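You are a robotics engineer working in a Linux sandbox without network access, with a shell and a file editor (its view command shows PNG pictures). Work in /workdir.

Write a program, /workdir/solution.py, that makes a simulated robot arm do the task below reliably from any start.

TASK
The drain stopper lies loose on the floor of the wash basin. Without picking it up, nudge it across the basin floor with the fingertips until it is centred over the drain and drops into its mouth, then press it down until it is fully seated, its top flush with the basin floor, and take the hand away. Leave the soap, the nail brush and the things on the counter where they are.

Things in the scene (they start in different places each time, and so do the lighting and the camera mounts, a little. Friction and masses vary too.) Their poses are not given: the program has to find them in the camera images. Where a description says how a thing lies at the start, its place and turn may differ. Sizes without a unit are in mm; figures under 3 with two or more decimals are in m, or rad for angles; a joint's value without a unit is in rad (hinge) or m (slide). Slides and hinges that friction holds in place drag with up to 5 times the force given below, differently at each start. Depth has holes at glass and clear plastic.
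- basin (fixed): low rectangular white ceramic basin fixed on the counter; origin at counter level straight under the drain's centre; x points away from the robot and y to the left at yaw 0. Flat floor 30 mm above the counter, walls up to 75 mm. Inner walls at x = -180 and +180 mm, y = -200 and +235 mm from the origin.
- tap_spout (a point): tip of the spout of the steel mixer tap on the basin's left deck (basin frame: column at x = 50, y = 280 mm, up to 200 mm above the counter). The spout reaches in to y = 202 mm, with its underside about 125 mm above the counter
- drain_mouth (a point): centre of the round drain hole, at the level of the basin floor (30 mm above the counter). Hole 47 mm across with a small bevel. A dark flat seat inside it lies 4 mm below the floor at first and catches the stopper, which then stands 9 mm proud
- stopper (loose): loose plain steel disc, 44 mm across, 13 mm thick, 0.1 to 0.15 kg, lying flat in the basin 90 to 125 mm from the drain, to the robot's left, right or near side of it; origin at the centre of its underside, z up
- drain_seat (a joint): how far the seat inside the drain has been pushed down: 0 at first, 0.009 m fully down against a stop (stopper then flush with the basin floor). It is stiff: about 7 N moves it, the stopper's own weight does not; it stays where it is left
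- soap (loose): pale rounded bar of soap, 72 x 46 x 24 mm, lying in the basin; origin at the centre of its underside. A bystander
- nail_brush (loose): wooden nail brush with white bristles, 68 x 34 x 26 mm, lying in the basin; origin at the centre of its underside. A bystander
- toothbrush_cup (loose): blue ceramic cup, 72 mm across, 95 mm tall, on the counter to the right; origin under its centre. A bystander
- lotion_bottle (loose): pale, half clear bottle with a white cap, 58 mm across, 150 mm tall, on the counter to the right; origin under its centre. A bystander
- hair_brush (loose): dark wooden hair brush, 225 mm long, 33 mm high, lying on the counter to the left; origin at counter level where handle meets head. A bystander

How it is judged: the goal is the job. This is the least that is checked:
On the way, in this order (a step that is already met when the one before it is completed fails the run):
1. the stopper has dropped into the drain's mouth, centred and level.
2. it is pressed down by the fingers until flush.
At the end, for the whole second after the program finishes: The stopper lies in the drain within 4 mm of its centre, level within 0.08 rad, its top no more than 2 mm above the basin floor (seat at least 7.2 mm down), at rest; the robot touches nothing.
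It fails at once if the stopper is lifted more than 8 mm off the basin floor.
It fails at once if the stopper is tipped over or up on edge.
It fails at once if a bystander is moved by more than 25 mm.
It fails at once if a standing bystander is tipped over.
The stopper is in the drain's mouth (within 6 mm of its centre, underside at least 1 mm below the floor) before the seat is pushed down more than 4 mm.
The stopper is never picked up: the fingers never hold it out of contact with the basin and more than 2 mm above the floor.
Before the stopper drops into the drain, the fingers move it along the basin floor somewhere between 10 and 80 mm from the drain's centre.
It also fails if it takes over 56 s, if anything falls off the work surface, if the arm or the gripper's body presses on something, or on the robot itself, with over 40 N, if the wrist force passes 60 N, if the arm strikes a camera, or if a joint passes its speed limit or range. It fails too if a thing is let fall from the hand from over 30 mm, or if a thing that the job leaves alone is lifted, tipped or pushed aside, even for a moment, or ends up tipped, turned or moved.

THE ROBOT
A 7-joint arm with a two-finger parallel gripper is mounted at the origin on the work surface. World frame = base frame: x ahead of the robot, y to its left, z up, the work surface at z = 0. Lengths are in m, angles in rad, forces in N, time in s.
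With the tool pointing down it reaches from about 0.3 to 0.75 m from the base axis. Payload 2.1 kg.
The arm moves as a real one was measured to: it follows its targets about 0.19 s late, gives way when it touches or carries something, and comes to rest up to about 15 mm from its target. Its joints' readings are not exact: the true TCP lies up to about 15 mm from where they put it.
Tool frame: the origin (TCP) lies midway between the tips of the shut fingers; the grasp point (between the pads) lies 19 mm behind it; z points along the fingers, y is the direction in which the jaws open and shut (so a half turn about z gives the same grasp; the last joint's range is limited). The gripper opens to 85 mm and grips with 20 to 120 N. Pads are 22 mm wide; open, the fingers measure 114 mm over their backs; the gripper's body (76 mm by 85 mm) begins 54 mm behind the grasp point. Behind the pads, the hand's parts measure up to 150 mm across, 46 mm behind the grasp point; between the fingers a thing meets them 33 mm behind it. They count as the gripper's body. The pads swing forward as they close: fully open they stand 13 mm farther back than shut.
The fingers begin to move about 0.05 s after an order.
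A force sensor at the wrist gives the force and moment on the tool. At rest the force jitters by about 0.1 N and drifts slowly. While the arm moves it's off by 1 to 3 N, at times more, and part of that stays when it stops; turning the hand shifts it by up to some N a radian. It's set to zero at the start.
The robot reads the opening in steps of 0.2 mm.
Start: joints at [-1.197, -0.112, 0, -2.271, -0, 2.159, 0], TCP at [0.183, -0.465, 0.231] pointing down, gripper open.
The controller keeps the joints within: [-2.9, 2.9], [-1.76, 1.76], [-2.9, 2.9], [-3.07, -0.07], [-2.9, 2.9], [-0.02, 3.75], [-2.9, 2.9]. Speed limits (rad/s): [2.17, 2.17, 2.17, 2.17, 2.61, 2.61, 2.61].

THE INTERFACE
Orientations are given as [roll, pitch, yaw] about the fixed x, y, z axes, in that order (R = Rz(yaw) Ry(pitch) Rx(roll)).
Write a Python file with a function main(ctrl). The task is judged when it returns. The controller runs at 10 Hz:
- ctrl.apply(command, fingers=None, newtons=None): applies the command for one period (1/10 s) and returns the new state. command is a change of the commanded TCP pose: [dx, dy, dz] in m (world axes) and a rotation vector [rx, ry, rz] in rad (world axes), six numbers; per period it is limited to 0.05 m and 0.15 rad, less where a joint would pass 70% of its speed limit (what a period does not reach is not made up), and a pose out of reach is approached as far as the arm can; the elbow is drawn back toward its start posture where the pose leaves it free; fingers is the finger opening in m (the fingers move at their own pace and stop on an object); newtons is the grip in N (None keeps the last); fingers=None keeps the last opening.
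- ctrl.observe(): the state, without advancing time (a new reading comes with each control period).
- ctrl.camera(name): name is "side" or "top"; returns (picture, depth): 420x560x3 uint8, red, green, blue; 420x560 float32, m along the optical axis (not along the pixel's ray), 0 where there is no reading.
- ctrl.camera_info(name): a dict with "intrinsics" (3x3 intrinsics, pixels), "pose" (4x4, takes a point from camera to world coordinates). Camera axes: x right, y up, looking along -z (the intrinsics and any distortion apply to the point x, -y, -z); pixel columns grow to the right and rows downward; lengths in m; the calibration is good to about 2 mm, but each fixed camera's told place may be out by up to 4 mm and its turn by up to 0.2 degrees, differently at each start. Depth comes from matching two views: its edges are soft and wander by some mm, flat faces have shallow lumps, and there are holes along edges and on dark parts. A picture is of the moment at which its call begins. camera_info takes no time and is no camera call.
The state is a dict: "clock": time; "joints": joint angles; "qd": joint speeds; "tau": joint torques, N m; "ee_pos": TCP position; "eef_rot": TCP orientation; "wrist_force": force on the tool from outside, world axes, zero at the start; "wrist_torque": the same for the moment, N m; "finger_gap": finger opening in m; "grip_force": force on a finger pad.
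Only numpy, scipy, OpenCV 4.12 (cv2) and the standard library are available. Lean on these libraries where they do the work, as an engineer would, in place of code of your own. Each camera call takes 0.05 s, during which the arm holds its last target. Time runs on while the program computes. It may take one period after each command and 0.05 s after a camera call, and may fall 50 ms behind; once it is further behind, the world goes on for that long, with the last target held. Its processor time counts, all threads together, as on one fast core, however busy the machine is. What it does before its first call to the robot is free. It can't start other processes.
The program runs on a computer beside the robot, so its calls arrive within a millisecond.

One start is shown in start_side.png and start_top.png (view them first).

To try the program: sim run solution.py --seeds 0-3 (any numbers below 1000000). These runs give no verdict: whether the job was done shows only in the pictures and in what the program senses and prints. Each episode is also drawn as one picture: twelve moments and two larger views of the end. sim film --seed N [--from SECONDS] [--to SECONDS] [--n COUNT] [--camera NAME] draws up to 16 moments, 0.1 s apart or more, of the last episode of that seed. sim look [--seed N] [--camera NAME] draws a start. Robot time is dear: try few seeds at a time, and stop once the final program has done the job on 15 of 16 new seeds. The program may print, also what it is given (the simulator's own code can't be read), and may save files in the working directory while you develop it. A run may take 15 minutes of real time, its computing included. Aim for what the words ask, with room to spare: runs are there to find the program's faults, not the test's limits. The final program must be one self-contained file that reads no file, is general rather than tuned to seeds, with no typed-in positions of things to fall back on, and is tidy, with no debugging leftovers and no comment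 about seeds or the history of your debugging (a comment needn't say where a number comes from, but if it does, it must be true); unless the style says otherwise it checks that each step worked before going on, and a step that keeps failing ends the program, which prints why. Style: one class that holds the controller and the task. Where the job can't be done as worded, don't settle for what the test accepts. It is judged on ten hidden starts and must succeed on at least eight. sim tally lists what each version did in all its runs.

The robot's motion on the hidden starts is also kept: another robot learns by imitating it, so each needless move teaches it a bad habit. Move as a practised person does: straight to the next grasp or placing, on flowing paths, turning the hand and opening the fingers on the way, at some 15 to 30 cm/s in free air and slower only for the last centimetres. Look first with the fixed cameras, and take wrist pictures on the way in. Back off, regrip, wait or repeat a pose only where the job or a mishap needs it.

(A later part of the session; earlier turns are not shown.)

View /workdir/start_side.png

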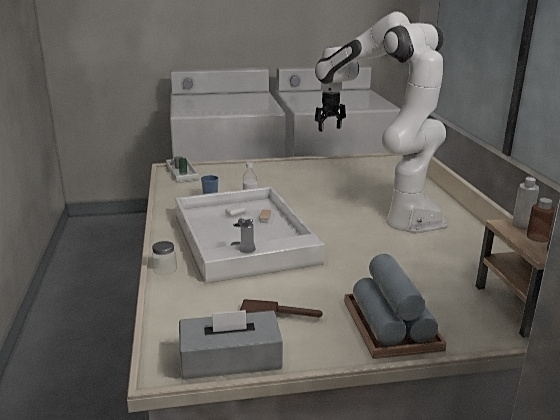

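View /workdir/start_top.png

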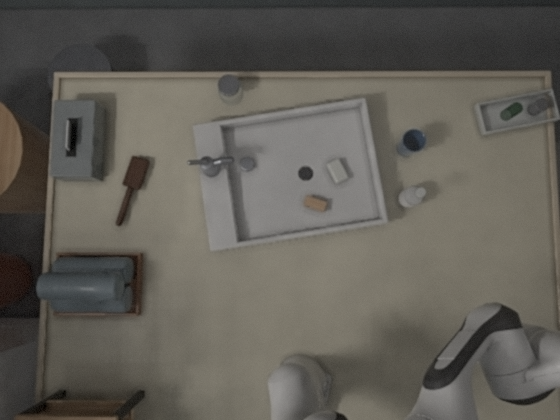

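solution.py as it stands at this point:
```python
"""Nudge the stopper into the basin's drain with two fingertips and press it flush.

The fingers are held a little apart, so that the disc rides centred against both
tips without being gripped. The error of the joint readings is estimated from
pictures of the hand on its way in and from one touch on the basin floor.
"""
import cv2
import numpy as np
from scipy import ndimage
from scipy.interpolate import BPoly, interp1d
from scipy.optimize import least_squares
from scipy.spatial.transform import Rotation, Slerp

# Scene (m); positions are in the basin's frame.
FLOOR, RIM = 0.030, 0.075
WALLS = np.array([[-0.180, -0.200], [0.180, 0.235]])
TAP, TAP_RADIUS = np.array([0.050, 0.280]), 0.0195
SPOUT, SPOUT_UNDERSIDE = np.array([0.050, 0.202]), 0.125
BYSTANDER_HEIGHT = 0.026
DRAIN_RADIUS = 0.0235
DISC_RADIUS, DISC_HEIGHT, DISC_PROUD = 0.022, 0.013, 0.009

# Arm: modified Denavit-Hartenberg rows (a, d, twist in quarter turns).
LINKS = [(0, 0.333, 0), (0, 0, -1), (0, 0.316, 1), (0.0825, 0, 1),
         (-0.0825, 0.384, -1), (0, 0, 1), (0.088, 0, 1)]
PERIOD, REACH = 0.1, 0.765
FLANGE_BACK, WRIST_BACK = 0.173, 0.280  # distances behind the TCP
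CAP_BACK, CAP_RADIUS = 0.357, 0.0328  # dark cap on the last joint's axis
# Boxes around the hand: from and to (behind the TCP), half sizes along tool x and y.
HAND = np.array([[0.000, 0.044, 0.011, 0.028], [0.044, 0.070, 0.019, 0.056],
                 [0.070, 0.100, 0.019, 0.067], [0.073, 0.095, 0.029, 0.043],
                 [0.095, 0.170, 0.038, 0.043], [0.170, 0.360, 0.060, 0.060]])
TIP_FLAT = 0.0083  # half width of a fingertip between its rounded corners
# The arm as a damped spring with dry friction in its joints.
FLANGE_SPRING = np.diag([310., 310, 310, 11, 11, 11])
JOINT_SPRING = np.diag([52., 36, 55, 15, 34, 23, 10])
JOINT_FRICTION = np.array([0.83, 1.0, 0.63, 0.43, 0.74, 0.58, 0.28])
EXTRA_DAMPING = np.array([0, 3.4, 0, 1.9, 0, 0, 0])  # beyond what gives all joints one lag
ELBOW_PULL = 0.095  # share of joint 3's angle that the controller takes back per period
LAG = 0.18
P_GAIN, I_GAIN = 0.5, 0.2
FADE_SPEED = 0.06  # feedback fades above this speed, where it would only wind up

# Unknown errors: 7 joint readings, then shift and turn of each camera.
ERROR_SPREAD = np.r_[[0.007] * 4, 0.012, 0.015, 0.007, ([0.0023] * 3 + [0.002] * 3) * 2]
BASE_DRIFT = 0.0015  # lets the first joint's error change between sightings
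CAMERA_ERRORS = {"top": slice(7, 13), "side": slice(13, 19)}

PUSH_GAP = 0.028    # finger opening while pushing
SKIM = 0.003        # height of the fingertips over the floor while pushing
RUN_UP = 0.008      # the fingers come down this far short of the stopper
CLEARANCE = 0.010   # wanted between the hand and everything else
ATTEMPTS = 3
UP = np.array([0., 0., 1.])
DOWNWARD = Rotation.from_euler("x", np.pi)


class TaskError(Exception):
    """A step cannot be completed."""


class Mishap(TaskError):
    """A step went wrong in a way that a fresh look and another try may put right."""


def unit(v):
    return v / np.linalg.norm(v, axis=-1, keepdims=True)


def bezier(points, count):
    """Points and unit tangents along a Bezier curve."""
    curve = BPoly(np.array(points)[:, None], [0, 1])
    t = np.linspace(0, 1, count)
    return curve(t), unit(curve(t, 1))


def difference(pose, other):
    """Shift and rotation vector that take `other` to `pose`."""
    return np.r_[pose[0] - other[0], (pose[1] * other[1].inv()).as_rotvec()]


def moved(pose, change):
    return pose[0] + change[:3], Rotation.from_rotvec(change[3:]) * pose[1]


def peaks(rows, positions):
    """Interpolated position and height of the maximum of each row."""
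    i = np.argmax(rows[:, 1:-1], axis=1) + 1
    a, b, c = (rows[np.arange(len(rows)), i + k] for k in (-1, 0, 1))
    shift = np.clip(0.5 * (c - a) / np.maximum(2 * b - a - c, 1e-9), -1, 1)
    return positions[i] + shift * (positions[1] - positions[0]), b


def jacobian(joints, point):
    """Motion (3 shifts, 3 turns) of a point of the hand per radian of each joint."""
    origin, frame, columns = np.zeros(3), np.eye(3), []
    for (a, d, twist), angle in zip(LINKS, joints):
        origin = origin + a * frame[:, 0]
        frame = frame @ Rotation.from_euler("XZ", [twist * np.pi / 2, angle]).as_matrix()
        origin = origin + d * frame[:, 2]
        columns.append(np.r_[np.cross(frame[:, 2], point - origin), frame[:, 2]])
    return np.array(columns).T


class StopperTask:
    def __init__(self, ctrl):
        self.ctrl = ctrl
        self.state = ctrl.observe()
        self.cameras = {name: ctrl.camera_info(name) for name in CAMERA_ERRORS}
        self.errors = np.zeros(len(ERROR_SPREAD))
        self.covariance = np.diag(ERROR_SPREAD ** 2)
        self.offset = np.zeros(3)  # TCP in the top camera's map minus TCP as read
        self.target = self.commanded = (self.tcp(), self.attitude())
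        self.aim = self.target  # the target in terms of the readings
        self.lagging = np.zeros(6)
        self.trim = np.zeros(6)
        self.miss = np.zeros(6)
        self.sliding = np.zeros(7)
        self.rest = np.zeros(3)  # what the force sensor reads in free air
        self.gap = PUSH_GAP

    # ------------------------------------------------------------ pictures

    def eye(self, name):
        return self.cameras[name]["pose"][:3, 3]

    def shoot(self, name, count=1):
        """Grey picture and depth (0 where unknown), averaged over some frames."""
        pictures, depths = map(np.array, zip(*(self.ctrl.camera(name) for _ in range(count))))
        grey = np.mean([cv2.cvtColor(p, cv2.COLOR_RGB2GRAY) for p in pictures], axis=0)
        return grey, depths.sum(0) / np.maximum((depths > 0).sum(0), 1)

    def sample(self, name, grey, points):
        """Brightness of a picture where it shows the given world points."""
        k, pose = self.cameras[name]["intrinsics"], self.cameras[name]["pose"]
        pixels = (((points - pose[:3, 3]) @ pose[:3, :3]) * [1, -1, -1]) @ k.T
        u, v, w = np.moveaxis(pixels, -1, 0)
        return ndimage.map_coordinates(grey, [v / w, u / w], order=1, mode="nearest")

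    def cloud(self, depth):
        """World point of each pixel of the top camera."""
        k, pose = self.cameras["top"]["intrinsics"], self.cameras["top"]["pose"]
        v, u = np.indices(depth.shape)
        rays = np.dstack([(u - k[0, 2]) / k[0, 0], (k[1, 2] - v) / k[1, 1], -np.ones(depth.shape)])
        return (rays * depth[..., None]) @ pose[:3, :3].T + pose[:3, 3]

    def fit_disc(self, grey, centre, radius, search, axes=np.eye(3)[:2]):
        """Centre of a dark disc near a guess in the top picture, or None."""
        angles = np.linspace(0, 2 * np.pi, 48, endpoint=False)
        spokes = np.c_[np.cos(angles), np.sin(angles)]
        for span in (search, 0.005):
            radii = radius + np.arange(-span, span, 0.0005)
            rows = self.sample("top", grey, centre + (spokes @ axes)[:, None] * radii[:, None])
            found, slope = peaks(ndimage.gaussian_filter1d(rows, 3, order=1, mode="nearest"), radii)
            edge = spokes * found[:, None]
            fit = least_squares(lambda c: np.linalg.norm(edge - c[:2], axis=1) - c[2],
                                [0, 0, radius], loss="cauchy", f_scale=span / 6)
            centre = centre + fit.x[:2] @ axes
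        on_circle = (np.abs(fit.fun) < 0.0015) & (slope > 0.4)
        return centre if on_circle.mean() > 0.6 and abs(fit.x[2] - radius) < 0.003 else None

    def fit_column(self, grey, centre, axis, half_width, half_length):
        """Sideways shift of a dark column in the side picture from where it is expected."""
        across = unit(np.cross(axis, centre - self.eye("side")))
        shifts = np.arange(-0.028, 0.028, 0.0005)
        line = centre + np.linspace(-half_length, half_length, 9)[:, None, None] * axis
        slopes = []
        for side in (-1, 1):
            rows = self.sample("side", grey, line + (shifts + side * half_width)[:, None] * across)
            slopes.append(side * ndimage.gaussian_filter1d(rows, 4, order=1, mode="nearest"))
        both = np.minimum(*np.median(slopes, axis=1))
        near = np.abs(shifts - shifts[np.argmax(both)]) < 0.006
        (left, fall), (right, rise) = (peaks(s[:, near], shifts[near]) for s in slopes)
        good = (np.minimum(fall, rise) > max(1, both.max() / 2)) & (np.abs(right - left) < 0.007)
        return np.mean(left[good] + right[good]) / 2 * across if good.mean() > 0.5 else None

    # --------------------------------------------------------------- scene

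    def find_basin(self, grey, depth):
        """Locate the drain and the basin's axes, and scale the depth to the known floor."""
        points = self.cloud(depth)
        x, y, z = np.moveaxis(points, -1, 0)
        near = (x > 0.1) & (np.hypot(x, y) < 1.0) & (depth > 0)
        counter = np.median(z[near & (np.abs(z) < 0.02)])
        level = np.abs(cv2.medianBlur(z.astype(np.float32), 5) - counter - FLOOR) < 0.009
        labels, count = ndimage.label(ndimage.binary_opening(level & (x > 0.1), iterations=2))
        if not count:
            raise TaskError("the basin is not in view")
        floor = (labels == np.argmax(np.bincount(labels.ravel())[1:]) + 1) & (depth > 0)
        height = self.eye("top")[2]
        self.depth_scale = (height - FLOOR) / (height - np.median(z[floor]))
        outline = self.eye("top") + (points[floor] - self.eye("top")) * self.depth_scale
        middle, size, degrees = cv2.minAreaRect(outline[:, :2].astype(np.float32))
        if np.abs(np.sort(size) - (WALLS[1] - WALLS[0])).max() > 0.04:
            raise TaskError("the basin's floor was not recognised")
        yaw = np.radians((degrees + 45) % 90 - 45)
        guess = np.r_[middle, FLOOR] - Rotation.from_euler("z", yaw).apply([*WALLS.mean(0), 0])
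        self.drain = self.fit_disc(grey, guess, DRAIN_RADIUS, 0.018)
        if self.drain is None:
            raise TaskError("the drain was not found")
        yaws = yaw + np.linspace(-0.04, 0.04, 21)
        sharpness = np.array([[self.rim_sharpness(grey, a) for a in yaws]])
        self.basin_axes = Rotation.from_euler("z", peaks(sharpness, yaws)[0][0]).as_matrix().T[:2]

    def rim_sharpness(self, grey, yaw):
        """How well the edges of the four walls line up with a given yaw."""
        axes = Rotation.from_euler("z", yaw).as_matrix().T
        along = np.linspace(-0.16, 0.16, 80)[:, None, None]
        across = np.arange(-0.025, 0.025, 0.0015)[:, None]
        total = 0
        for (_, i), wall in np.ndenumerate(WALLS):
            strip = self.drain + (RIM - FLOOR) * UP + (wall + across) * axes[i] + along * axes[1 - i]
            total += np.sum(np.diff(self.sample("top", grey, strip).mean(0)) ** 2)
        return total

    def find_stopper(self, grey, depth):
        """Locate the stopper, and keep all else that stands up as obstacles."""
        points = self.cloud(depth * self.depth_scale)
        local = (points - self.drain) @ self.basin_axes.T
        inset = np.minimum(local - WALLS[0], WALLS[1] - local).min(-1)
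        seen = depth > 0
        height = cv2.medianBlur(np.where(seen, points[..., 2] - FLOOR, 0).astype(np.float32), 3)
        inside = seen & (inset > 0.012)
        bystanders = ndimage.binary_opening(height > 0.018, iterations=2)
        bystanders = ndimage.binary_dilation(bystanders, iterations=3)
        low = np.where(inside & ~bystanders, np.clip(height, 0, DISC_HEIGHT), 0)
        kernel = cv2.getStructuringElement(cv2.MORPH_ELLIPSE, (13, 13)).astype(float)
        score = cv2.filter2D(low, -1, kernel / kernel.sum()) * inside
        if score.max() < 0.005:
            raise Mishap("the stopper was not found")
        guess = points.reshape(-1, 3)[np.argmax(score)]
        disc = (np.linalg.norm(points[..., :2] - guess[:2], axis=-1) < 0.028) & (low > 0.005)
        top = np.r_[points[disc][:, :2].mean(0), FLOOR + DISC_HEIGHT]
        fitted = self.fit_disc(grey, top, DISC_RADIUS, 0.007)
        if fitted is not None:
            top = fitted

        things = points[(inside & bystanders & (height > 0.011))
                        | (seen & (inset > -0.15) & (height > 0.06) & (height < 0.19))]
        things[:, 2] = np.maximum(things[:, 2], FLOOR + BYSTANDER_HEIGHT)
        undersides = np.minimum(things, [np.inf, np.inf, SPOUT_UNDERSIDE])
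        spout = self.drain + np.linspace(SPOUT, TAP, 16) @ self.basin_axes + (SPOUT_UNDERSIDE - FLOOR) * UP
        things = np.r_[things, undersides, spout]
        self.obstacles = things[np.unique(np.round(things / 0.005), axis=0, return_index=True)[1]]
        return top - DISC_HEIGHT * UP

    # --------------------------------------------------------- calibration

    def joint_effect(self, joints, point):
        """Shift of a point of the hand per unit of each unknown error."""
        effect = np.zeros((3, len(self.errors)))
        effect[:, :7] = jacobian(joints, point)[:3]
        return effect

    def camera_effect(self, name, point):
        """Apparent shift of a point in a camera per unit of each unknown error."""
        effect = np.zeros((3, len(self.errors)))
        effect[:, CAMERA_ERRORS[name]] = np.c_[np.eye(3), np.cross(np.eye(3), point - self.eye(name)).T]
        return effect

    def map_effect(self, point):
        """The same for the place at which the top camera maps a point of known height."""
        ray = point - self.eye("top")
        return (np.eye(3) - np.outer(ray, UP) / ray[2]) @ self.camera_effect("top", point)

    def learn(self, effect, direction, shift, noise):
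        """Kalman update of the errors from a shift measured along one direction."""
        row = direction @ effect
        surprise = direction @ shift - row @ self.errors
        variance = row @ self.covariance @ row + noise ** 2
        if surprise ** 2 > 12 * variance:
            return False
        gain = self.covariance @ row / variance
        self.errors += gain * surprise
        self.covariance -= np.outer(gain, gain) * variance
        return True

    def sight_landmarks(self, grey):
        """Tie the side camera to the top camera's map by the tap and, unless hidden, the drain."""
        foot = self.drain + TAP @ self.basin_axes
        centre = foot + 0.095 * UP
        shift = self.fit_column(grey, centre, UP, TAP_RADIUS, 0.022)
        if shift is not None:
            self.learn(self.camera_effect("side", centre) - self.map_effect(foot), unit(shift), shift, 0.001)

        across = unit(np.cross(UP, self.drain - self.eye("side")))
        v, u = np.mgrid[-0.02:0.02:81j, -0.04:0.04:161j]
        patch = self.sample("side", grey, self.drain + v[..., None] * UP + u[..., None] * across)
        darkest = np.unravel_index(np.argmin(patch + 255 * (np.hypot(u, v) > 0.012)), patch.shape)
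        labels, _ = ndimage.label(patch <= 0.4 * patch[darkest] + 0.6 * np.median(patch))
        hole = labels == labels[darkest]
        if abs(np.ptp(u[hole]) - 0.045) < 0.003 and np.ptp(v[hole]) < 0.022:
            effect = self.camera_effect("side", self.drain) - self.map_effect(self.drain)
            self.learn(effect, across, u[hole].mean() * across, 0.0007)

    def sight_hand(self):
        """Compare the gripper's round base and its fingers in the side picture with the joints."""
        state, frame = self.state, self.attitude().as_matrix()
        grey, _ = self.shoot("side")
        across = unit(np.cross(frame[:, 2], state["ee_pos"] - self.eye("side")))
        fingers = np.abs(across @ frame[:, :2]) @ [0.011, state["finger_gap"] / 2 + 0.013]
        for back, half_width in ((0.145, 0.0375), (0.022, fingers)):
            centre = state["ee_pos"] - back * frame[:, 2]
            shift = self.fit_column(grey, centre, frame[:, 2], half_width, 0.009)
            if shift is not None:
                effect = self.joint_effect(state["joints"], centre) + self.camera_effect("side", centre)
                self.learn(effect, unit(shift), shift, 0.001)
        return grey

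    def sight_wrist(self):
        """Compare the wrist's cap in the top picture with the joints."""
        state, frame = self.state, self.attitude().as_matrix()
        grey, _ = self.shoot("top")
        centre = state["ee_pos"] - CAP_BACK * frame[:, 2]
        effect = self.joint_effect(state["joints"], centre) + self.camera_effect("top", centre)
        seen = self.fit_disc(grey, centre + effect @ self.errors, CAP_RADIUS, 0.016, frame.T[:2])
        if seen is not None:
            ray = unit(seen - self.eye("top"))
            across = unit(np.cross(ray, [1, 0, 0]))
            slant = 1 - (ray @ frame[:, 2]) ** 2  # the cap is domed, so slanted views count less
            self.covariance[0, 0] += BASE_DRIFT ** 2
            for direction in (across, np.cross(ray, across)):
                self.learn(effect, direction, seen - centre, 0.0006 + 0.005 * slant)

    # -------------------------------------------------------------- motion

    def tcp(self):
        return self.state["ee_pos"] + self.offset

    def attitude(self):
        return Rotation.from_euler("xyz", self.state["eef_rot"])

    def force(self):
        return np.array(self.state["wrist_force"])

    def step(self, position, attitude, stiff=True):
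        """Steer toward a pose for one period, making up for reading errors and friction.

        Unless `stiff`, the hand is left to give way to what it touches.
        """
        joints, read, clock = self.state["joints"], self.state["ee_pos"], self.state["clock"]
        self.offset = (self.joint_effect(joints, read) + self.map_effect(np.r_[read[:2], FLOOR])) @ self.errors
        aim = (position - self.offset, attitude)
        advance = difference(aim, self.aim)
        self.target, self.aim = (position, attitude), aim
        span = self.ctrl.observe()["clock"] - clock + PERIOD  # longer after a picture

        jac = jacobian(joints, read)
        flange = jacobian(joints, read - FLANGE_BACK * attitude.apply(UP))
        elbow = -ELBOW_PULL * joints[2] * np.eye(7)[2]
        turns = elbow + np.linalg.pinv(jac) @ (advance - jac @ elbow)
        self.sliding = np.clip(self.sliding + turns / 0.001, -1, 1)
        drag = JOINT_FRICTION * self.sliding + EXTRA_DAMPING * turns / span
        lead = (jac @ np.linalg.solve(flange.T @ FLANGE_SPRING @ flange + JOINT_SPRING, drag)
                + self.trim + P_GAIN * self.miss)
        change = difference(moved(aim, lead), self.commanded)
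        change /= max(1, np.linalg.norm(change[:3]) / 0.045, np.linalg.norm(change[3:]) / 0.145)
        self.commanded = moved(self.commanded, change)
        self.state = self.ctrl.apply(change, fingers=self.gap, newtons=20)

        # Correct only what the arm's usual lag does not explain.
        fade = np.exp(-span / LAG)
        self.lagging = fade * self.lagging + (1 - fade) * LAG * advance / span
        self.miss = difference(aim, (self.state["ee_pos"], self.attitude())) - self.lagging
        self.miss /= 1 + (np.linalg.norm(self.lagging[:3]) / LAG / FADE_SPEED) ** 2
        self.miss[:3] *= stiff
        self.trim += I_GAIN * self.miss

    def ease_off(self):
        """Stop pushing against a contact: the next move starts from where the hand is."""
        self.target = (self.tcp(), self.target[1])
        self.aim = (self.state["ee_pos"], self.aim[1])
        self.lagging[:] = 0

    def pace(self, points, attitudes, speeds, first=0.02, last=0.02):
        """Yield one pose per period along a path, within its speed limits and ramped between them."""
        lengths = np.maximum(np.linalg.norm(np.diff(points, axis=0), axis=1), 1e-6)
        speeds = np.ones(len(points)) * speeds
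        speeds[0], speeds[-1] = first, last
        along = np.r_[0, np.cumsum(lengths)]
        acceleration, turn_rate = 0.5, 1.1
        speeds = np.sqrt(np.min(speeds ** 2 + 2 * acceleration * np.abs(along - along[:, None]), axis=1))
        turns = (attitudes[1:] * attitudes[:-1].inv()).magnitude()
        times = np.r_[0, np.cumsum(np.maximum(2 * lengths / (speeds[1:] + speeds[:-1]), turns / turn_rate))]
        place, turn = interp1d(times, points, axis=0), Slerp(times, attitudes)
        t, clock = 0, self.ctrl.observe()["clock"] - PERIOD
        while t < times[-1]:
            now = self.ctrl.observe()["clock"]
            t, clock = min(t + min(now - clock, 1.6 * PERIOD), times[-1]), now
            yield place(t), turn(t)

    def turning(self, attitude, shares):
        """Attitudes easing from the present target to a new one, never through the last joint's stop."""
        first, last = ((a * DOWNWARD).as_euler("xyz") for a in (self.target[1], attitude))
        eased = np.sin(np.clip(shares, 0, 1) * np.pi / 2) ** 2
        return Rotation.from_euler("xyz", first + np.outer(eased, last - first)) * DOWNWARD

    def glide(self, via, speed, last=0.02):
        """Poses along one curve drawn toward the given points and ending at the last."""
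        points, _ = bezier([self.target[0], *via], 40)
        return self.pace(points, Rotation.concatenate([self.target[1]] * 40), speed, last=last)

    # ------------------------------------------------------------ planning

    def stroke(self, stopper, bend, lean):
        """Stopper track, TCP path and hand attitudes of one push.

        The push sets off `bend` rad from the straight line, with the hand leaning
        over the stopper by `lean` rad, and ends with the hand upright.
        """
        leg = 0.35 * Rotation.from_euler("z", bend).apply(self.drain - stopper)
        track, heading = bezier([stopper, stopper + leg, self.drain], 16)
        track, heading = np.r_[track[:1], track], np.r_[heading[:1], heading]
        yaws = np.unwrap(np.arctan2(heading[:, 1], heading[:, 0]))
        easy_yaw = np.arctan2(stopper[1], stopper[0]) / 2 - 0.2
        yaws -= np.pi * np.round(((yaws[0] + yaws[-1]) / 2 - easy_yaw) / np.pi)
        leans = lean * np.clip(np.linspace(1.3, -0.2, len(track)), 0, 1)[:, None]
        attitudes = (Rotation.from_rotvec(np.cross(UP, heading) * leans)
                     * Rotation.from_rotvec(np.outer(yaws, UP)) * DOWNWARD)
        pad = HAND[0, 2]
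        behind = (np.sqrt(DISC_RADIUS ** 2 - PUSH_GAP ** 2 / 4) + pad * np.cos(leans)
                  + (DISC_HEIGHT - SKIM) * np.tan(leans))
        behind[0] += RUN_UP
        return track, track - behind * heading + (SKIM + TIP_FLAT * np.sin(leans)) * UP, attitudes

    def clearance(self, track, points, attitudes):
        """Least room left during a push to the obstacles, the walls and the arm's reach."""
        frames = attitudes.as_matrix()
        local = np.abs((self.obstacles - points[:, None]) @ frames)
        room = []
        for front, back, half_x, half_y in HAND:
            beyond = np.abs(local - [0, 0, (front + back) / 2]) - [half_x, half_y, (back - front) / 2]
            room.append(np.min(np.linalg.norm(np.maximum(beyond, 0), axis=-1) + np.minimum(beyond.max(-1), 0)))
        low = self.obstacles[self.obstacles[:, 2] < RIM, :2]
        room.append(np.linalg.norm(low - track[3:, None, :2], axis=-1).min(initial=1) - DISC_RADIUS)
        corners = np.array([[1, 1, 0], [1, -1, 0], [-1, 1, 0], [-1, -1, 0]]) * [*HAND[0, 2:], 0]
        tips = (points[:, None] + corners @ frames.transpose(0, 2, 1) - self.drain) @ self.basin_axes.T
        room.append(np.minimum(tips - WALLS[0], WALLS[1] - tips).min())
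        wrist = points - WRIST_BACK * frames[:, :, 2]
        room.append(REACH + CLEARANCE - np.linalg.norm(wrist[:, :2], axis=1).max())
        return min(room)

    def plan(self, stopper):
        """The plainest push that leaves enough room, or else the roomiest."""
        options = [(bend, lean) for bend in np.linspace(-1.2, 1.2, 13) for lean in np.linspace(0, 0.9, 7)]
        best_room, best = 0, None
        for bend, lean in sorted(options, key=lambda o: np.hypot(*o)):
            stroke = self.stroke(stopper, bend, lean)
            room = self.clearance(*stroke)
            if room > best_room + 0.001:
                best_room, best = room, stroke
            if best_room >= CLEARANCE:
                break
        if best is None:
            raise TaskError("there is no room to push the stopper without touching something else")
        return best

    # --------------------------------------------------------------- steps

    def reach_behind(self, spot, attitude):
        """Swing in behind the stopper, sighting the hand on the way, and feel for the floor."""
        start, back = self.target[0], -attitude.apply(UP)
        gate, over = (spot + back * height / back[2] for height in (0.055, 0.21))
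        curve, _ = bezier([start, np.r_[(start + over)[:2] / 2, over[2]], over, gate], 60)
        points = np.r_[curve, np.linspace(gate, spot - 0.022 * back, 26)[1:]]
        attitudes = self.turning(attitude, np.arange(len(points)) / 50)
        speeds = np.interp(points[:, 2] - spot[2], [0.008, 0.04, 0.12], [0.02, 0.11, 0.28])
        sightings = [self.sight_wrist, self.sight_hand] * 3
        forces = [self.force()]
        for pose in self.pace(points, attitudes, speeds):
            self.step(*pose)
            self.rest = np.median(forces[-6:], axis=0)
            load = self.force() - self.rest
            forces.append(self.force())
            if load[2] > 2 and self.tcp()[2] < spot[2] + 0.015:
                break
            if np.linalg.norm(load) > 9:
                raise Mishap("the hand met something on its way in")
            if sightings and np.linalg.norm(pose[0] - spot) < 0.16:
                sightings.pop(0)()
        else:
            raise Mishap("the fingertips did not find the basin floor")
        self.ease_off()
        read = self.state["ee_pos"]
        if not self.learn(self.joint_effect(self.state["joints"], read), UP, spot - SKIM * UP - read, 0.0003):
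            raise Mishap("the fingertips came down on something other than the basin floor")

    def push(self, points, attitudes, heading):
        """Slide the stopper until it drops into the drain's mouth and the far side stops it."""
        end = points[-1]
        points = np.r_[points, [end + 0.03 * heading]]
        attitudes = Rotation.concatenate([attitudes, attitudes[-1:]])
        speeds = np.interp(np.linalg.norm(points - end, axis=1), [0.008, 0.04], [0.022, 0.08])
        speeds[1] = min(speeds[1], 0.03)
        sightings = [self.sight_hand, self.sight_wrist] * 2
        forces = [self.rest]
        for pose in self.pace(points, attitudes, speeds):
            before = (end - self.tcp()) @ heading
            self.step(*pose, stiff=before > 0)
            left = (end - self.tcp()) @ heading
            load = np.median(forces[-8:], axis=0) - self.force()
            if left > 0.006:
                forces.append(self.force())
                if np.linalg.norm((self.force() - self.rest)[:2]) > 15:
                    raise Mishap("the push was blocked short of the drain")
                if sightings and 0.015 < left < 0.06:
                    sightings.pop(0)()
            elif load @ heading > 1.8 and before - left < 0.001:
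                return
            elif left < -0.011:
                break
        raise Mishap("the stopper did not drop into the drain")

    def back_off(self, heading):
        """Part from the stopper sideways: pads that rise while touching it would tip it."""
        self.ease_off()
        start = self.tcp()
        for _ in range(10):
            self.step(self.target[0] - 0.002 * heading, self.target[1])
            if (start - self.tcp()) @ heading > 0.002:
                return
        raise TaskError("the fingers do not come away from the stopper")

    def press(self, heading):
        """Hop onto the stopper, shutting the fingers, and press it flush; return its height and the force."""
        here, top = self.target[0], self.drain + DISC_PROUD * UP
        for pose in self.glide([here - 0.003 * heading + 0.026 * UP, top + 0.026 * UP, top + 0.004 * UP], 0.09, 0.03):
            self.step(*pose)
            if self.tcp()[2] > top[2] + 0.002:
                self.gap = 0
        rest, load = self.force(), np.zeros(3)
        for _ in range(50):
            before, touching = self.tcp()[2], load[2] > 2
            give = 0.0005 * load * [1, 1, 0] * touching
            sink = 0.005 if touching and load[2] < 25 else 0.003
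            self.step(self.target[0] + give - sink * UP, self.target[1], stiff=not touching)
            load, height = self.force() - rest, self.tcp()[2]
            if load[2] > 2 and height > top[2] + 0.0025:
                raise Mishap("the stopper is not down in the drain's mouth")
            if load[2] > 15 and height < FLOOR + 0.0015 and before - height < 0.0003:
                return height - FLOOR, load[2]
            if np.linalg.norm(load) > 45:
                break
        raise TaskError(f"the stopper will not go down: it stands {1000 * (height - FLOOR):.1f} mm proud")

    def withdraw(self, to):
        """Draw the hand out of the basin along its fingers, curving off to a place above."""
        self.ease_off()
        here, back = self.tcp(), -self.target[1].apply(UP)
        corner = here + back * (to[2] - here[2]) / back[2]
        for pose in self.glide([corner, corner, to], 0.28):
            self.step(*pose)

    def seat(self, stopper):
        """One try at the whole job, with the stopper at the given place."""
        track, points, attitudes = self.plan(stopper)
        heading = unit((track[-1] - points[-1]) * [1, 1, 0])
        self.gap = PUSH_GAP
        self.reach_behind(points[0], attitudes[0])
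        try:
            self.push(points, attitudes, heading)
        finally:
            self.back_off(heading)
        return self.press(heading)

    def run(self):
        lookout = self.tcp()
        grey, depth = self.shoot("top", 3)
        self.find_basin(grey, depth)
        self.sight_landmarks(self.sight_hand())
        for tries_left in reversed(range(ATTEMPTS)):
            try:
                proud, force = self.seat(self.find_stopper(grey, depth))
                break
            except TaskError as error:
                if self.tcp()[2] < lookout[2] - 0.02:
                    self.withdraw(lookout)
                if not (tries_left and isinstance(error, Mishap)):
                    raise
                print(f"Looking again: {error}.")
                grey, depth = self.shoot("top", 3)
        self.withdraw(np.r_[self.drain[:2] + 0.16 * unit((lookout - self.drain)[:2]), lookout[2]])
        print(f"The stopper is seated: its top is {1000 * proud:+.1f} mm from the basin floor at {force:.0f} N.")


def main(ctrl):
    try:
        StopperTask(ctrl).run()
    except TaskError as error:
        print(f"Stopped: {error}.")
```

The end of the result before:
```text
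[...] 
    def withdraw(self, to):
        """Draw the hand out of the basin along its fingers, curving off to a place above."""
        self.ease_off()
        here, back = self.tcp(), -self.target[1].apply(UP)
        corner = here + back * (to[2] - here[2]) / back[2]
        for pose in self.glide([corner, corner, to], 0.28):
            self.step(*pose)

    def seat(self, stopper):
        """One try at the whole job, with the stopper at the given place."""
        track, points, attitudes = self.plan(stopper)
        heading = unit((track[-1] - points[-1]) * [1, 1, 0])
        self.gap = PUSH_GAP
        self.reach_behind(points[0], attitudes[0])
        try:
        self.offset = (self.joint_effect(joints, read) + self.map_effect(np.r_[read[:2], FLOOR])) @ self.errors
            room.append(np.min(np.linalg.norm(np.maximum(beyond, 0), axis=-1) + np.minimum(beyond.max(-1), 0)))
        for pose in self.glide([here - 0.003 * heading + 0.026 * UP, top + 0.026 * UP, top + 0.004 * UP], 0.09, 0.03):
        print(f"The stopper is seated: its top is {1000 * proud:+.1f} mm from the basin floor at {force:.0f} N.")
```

```bash
cd /workdir; python - <<'E'
s=open('solution.py').read()
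i=s.index("class TaskError");j=s.index("def unit(");s=s[:i]+s[j:]
s=s.replace("if not (tries_left and isinstance(error, Mishap)):","if not tries_left:").replace("Mishap","RuntimeError").replace("TaskError","RuntimeError")
s=s.replace('''        for pose in self.glide([here - 0.003 * heading + 0.026 * UP, top + 0.026 * UP, top + 0.004 * UP], 0.09, 0.03):
''','''        rest, load = self.force(), np.zeros(3)
        hop = [here - 0.003 * heading + 0.026 * UP, top + 0.026 * UP, top + 0.004 * UP]
        for pose in self.glide(hop, 0.09, last=0.03):
''').replace('''        rest, load = self.force(), np.zeros(3)
        for _ in range(50)''','''        for _ in range(50)''')
s=s.replace("if load[2] > 2 and height > top","if load[2] > 4 and height > top").replace("FLOOR + 0.0015","FLOOR + 0.001").replace("if load[2] > 2 and self.tcp()","if load[2] > 2.5 and self.tcp()")
s=s.replace('''        self.offset = (self.joint_effect(joints, read) + self.map_effect(np.r_[read[:2], FLOOR])) @ self.errors
''','''        below = np.r_[read[:2], FLOOR]
        self.offset = (self.joint_effect(joints, read) + self.map_effect(below)) @ self.errors
''').replace('''            room.append(np.min(np.linalg.norm(np.maximum(beyond, 0), axis=-1) + np.minimum(beyond.max(-1), 0)))
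''','''            distance = np.linalg.norm(np.maximum(beyond, 0), axis=-1) + np.minimum(beyond.max(-1), 0)
            room.append(distance.min())
''').replace("The stopper is seated: its top is {1000 * proud:+.1f} mm from the basin floor","Seated: the stopper's top is {1000 * proud:+.1f} mm from the basin floor")
s=s.replace("speeds, first=0.02, last=0.02","speeds, last=0.02").replace("= first, last\n","= 0.02, last\n")
s=s.replace("self.lagging = np.zeros(6)","self.lagging = np.zeros(6)  # how far the arm is expected to trail the aim").replace("self.trim = np.zeros(6)\n        self.miss = np.zeros(6)","self.miss = np.zeros(6)  # tracking error beyond that\n        self.trim = np.zeros(6)  # its integral").replace("self.sliding = np.zeros(7)","self.sliding = np.zeros(7)  # direction in which each joint last moved")
open('solution.py','w').write(s)
E
sed -i 's/TaskError/RuntimeError/' dbg_tail.py; sim run solution.py --seeds 1000-1007 | sed 's/peaks (.*limit)//' | grep -v printed:
```

```text
seed 1000: ran (12.4 s)
  : {'wrist_N': 22.15, 'joint_speed': 0.31}
    Seated: the stopper's top is -0.1 mm from the basin floor at 20 N.
seed 1001: ran (11.86 s, 0.06 s of it while the program computed)
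  : {'wrist_N': 23.29, 'joint_speed': 0.29}
    Seated: the stopper's top is -0.1 mm from the basin floor at 21 N.
seed 1002: ran (12.0 s)
  : {'wrist_N': 26.01, 'joint_speed': 0.3}
    Seated: the stopper's top is -0.5 mm from the basin floor at 22 N.
seed 1003: ran (11.85 s, 0.05 s of it while the program computed)
  : {'wrist_N': 24.19, 'joint_speed': 0.34}
    Seated: the stopper's top is -0.3 mm from the basin floor at 22 N.
seed 1004: ran (11.3 s)
  : {'wrist_N': 27.54, 'joint_speed': 0.62}
    Seated: the stopper's top is -0.5 mm from the basin floor at 24 N.
seed 1005: ran (13.45 s, 0.15 s of it while the program computed)
  : {'wrist_N': 22.13, 'joint_speed': 0.4}
    Seated: the stopper's top is -0.2 mm from the basin floor at 22 N.
seed 1006: ran (11.65 s, 0.05 s of it while the program computed)
  : {'wrist_N': 24.07, 'joint_speed': 0.32}
    Seated: the stopper's top is -0.3 mm from the basin floor at 23 N.
seed 1007: ran (13.0 s)
  : {'wrist_N': 25.06, 'joint_speed': 0.29}
    Seated: the stopper's top is -0.8 mm from the basin floor at 22 N.
seed 1000 drawn, picture: /workdir/pics/film_35_1000.png
seed 1001 drawn, picture: /workdir/pics/film_35_1001.png
seed 1002 drawn, picture: /workdir/pics/film_35_1002.png
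seed 1003 drawn, picture: /workdir/pics/film_35_1003.png
seed 1004 drawn, picture: /workdir/pics/film_35_1004.png
seed 1005 drawn, picture: /workdir/pics/film_35_1005.png
seed 1006 drawn, picture: /workdir/pics/film_35_1006.png
seed 1007 drawn, picture: /workdir/pics/film_35_1007.png
8 run
```

```bash
cd /workdir; sim run solution.py --seeds 1008-1015 | sed 's/peaks (.*limit)//' | grep -v -e printed: -e drawn
for s in $(seq 1000 1015); do for c in top side; do sim look --seed $s --camera $c; done; done | sed 's/picture: //' > looks.txt
cat > cmp.py <<'E'
import cv2,numpy as np,glob
L=[l.strip() for l in open('looks.txt')];T=[];Sd=[]
for k in range(16):
    f=cv2.imread(glob.glob(f'pics/film_*_{1000+k}.png')[0])[675:]
    for j,(A,sl,z) in enumerate(((T,np.s_[70:300,160:460],1.6),(Sd,np.s_[150:290,150:350],2.4))):
        a=cv2.imread(L[2*k+j],0);b=cv2.cvtColor(cv2.resize(f[:,600*j:600*j+600],(560,420),interpolation=cv2.INTER_AREA),6)
        im=cv2.convertScaleAbs(cv2.resize(np.dstack([a,a,b])[sl],None,fx=z,fy=z,interpolation=2),alpha=1.4)
        A.append(cv2.putText(im,str(1000+k),(5,20),0,.6,(0,255,255)))
for n,A in(('a',T),('b',Sd)):cv2.imwrite(n+'.png',np.vstack([np.hstack(A[r*4:r*4+4]) for r in range(4)]))
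E
python cmp.py
```

View /workdir/a.png

View /workdir/b.png

```text
seed 1008: ran (34.73 s, 1.02 s of it while the program computed)
  : {'wrist_N': 7.38, 'joint_speed': 0.7}
    Looking again: the stopper did not drop into the drain.
    Looking again: the fingertips came down on something other than the basin floor.
    Stopped: the hand met something on its way in.
seed 1009: ran (12.2 s)
  : {'wrist_N': 30.34, 'joint_speed': 0.32}
    Seated: the stopper's top is -0.5 mm from the basin floor at 26 N.
seed 1010: ran (11.75 s, 0.05 s of it while the program computed)
  : {'wrist_N': 28.37, 'joint_speed': 0.29}
    Seated: the stopper's top is +0.1 mm from the basin floor at 26 N.
seed 1011: ran (11.7 s)
  : {'wrist_N': 25.17, 'joint_speed': 0.31}
    Seated: the stopper's top is -0.7 mm from the basin floor at 25 N.
seed 1012: ran (12.8 s)
  : {'wrist_N': 22.07, 'joint_speed': 0.29}
    Seated: the stopper's top is -0.3 mm from the basin floor at 21 N.
seed 1013: ran (12.1 s)
  : {'wrist_N': 22.96, 'joint_speed': 0.37}
    Seated: the stopper's top is -0.2 mm from the basin floor at 20 N.
seed 1014: ran (12.9 s)
  : {'wrist_N': 25.44, 'joint_speed': 0.38}
    Seated: the stopper's top is -0.6 mm from the basin floor at 23 N.
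seed 1015: ran (12.76 s, 0.36 s of it while the program computed)
  : {'wrist_N': 25.17, 'joint_speed': 0.41}
    Seated: the stopper's top is -0.1 mm from the basin floor at 23 N.
8 run
```

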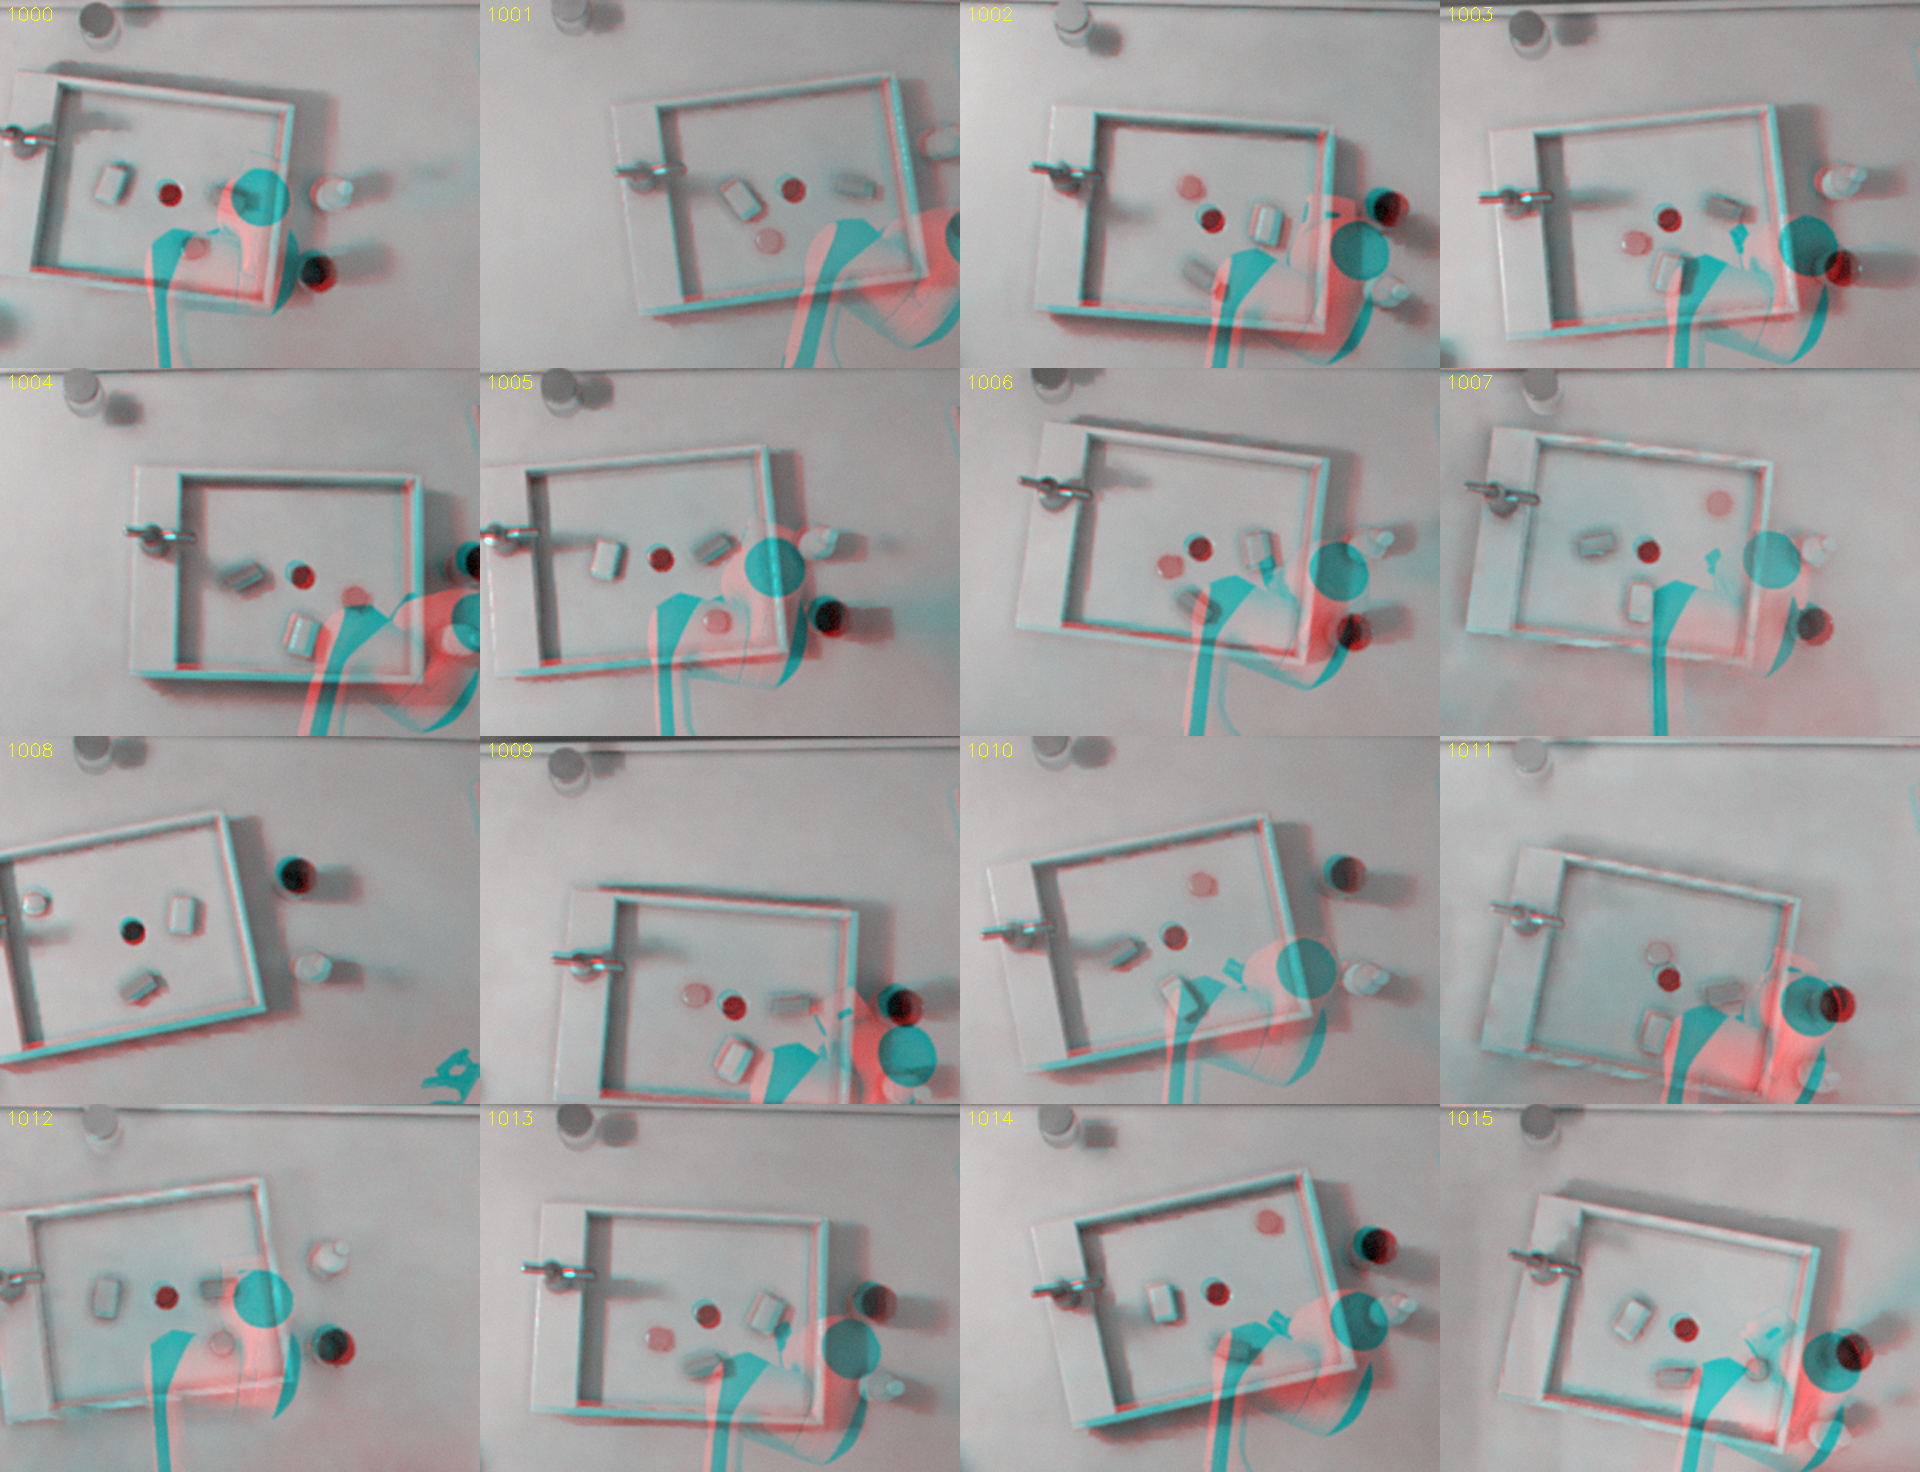

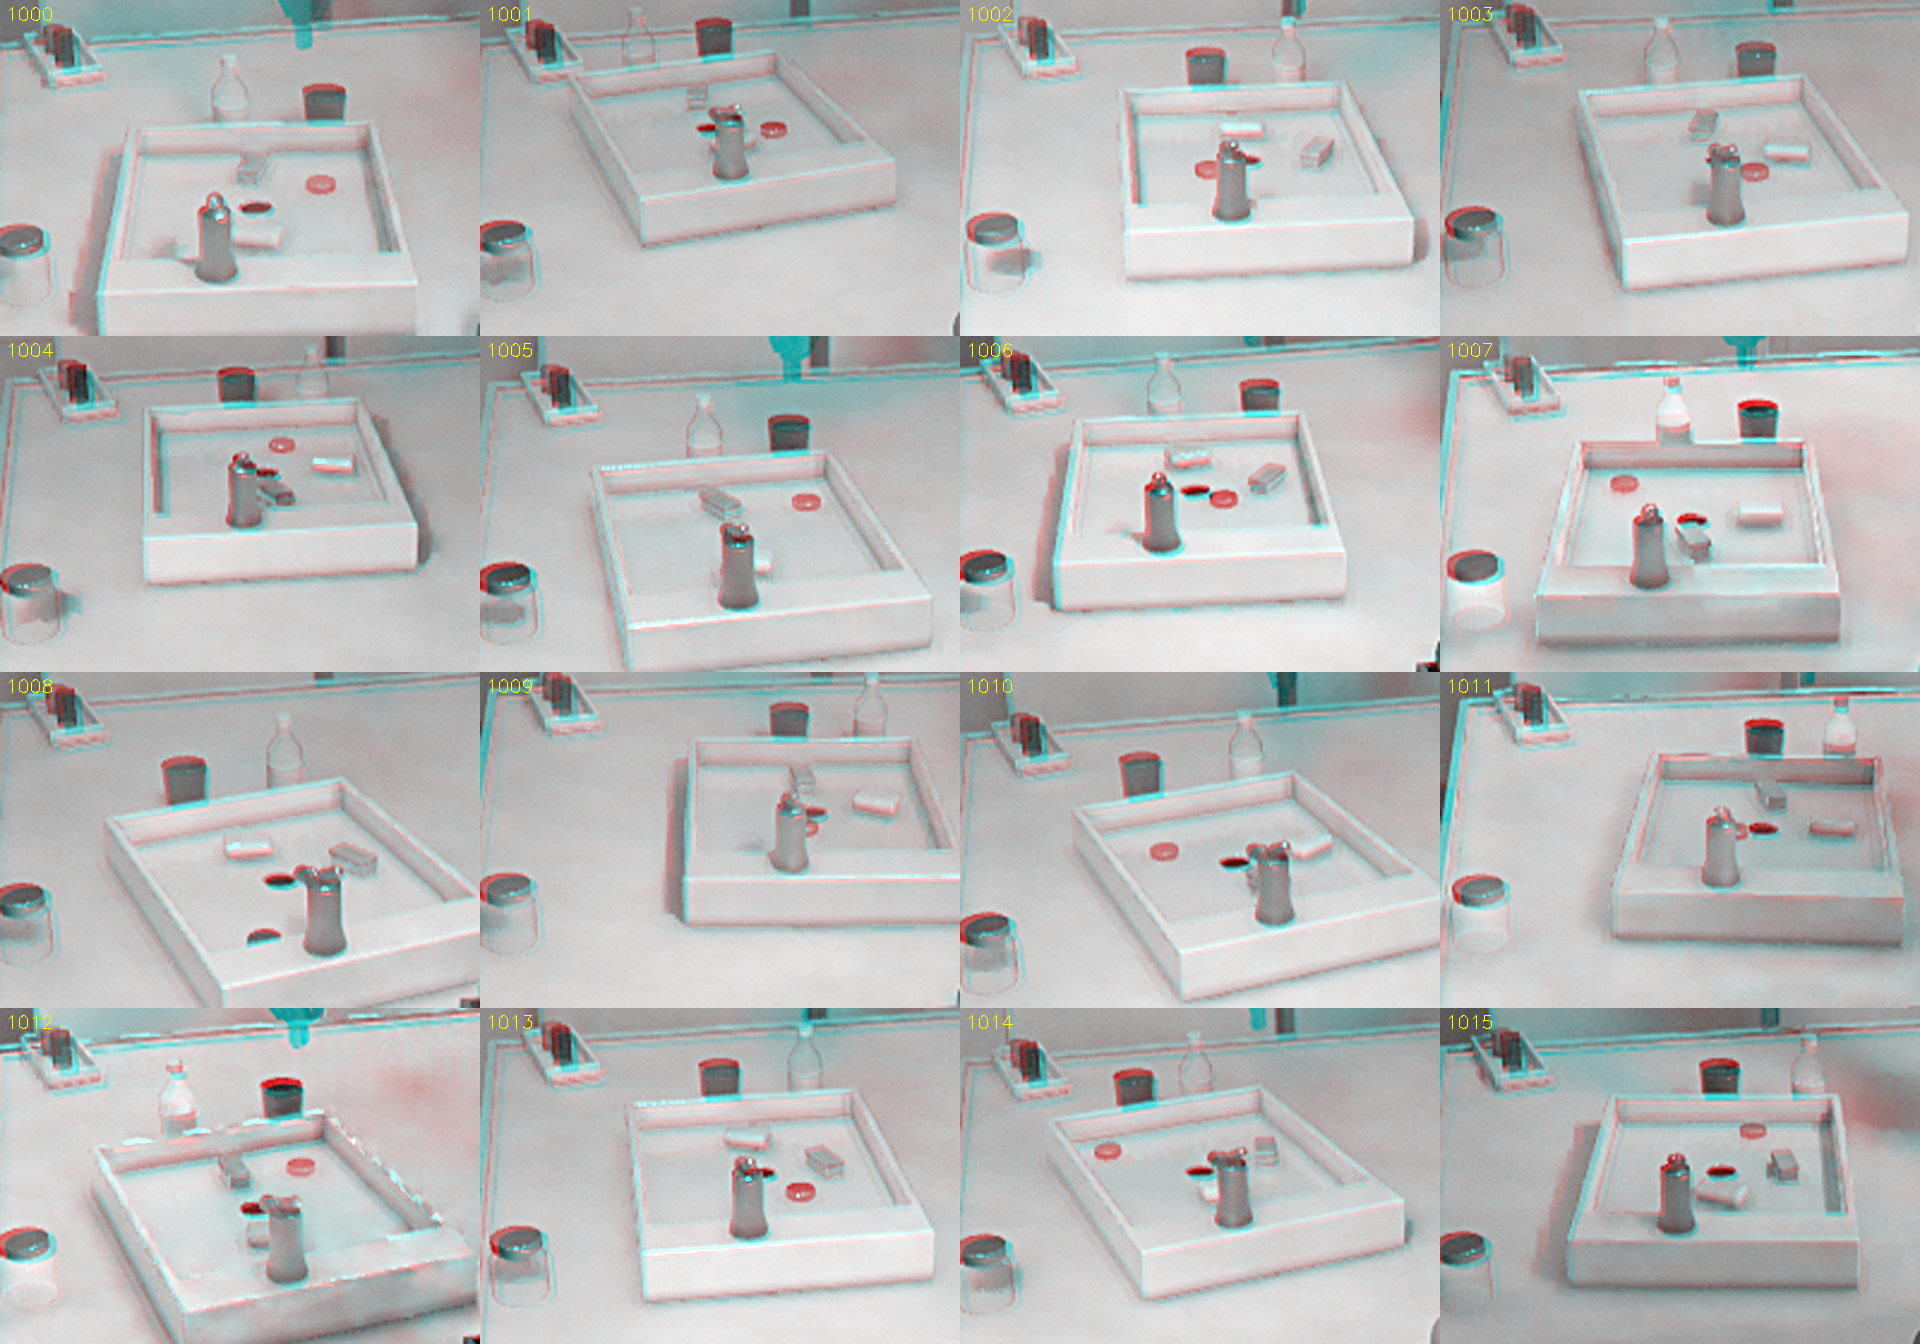

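```bash
cd /workdir; f=$(sim film --seed 1008 --from 3 --to 10.5 --n 16 --camera side | grep -o '/workdir.*png'); cp $f a.png; sim tally | tail -8; tail -42 solution.py
```

View /workdir/a.png

```text
version 1, cap.py: 8 runs, on seeds 0-7; peak wrist force 0 N, highest fall 0 mm, largest shift of a thing to be left alone 0 mm
version 2, e1.py: 1 runs, on seeds 0; peak wrist force 19 N, highest fall 0 mm, largest shift of a thing to be left alone 0 mm
version 3, dbg.py: 1 runs, on seeds 0; peak wrist force 29 N, highest fall 0 mm, largest shift of a thing to be left alone 0 mm
version 4, dbg.py: 4 runs, on seeds 0-3; peak wrist force 47 N, highest fall 3 mm, largest shift of a thing to be left alone 0 mm
version 5, dbg.py: 4 runs, on seeds 3,22,33,46; peak wrist force 23 N, highest fall 0 mm, largest shift of a thing to be left alone 0 mm
version 6, dbg.py: 6 runs, on seeds 77,82,97,103,106,125; peak wrist force 27 N, highest fall 0 mm, largest shift of a thing to be left alone 0 mm
version 7, dbg.py: 3 runs, on seeds 0-2; peak wrist force 26 N, highest fall 0 mm, largest shift of a thing to be left alone 0 mm
version 8, solution.py as it stands: 16 runs, on seeds 1000-1015; peak wrist force 30 N, highest fall 0 mm, largest shift of a thing to be left alone 0 mm
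        here, back = self.tcp(), -self.target[1].apply(UP)
        corner = here + back * (to[2] - here[2]) / back[2]
        for pose in self.glide([corner, corner, to], 0.28):
            self.step(*pose)

    def seat(self, stopper):
        """One try at the whole job, with the stopper at the given place."""
        track, points, attitudes = self.plan(stopper)
        heading = unit((track[-1] - points[-1]) * [1, 1, 0])
        self.gap = PUSH_GAP
        self.reach_behind(points[0], attitudes[0])
        try:
            self.push(points, attitudes, heading)
        finally:
            self.back_off(heading)
        return self.press(heading)

    def run(self):
        lookout = self.tcp()
        grey, depth = self.shoot("top", 3)
        self.find_basin(grey, depth)
        self.sight_landmarks(self.sight_hand())
        for tries_left in reversed(range(ATTEMPTS)):
            try:
                proud, force = self.seat(self.find_stopper(grey, depth))
                break
            except RuntimeError as error:
                if self.tcp()[2] < lookout[2] - 0.02:
                    self.withdraw(lookout)
                if not tries_left:
                    raise
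                print(f"Looking again: {error}.")
                grey, depth = self.shoot("top", 3)
        self.withdraw(np.r_[self.drain[:2] + 0.16 * unit((lookout - self.drain)[:2]), lookout[2]])
        print(f"Seated: the stopper's top is {1000 * proud:+.1f} mm from the basin floor at {force:.0f} N.")


def main(ctrl):
    try:
        StopperTask(ctrl).run()
    except RuntimeError as error:
        print(f"Stopped: {error}.")
```

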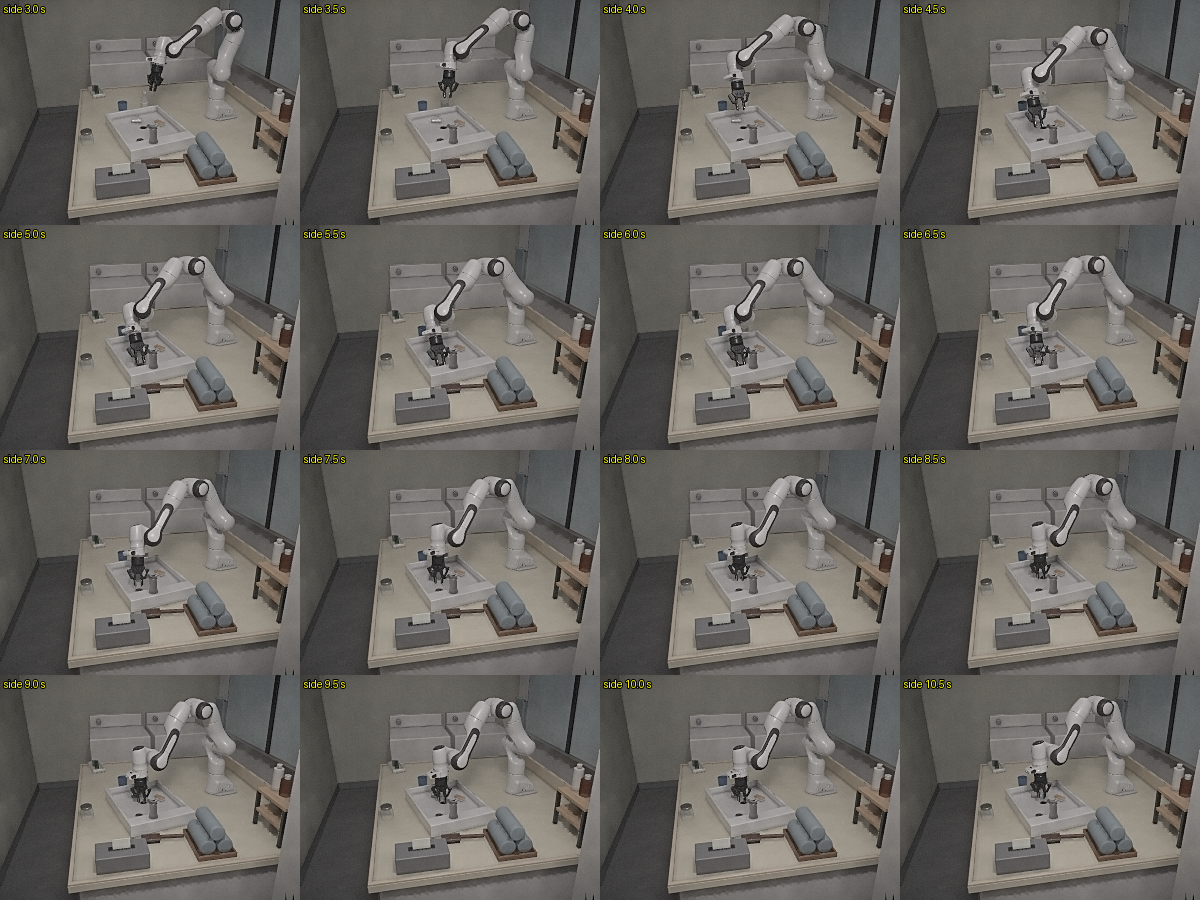

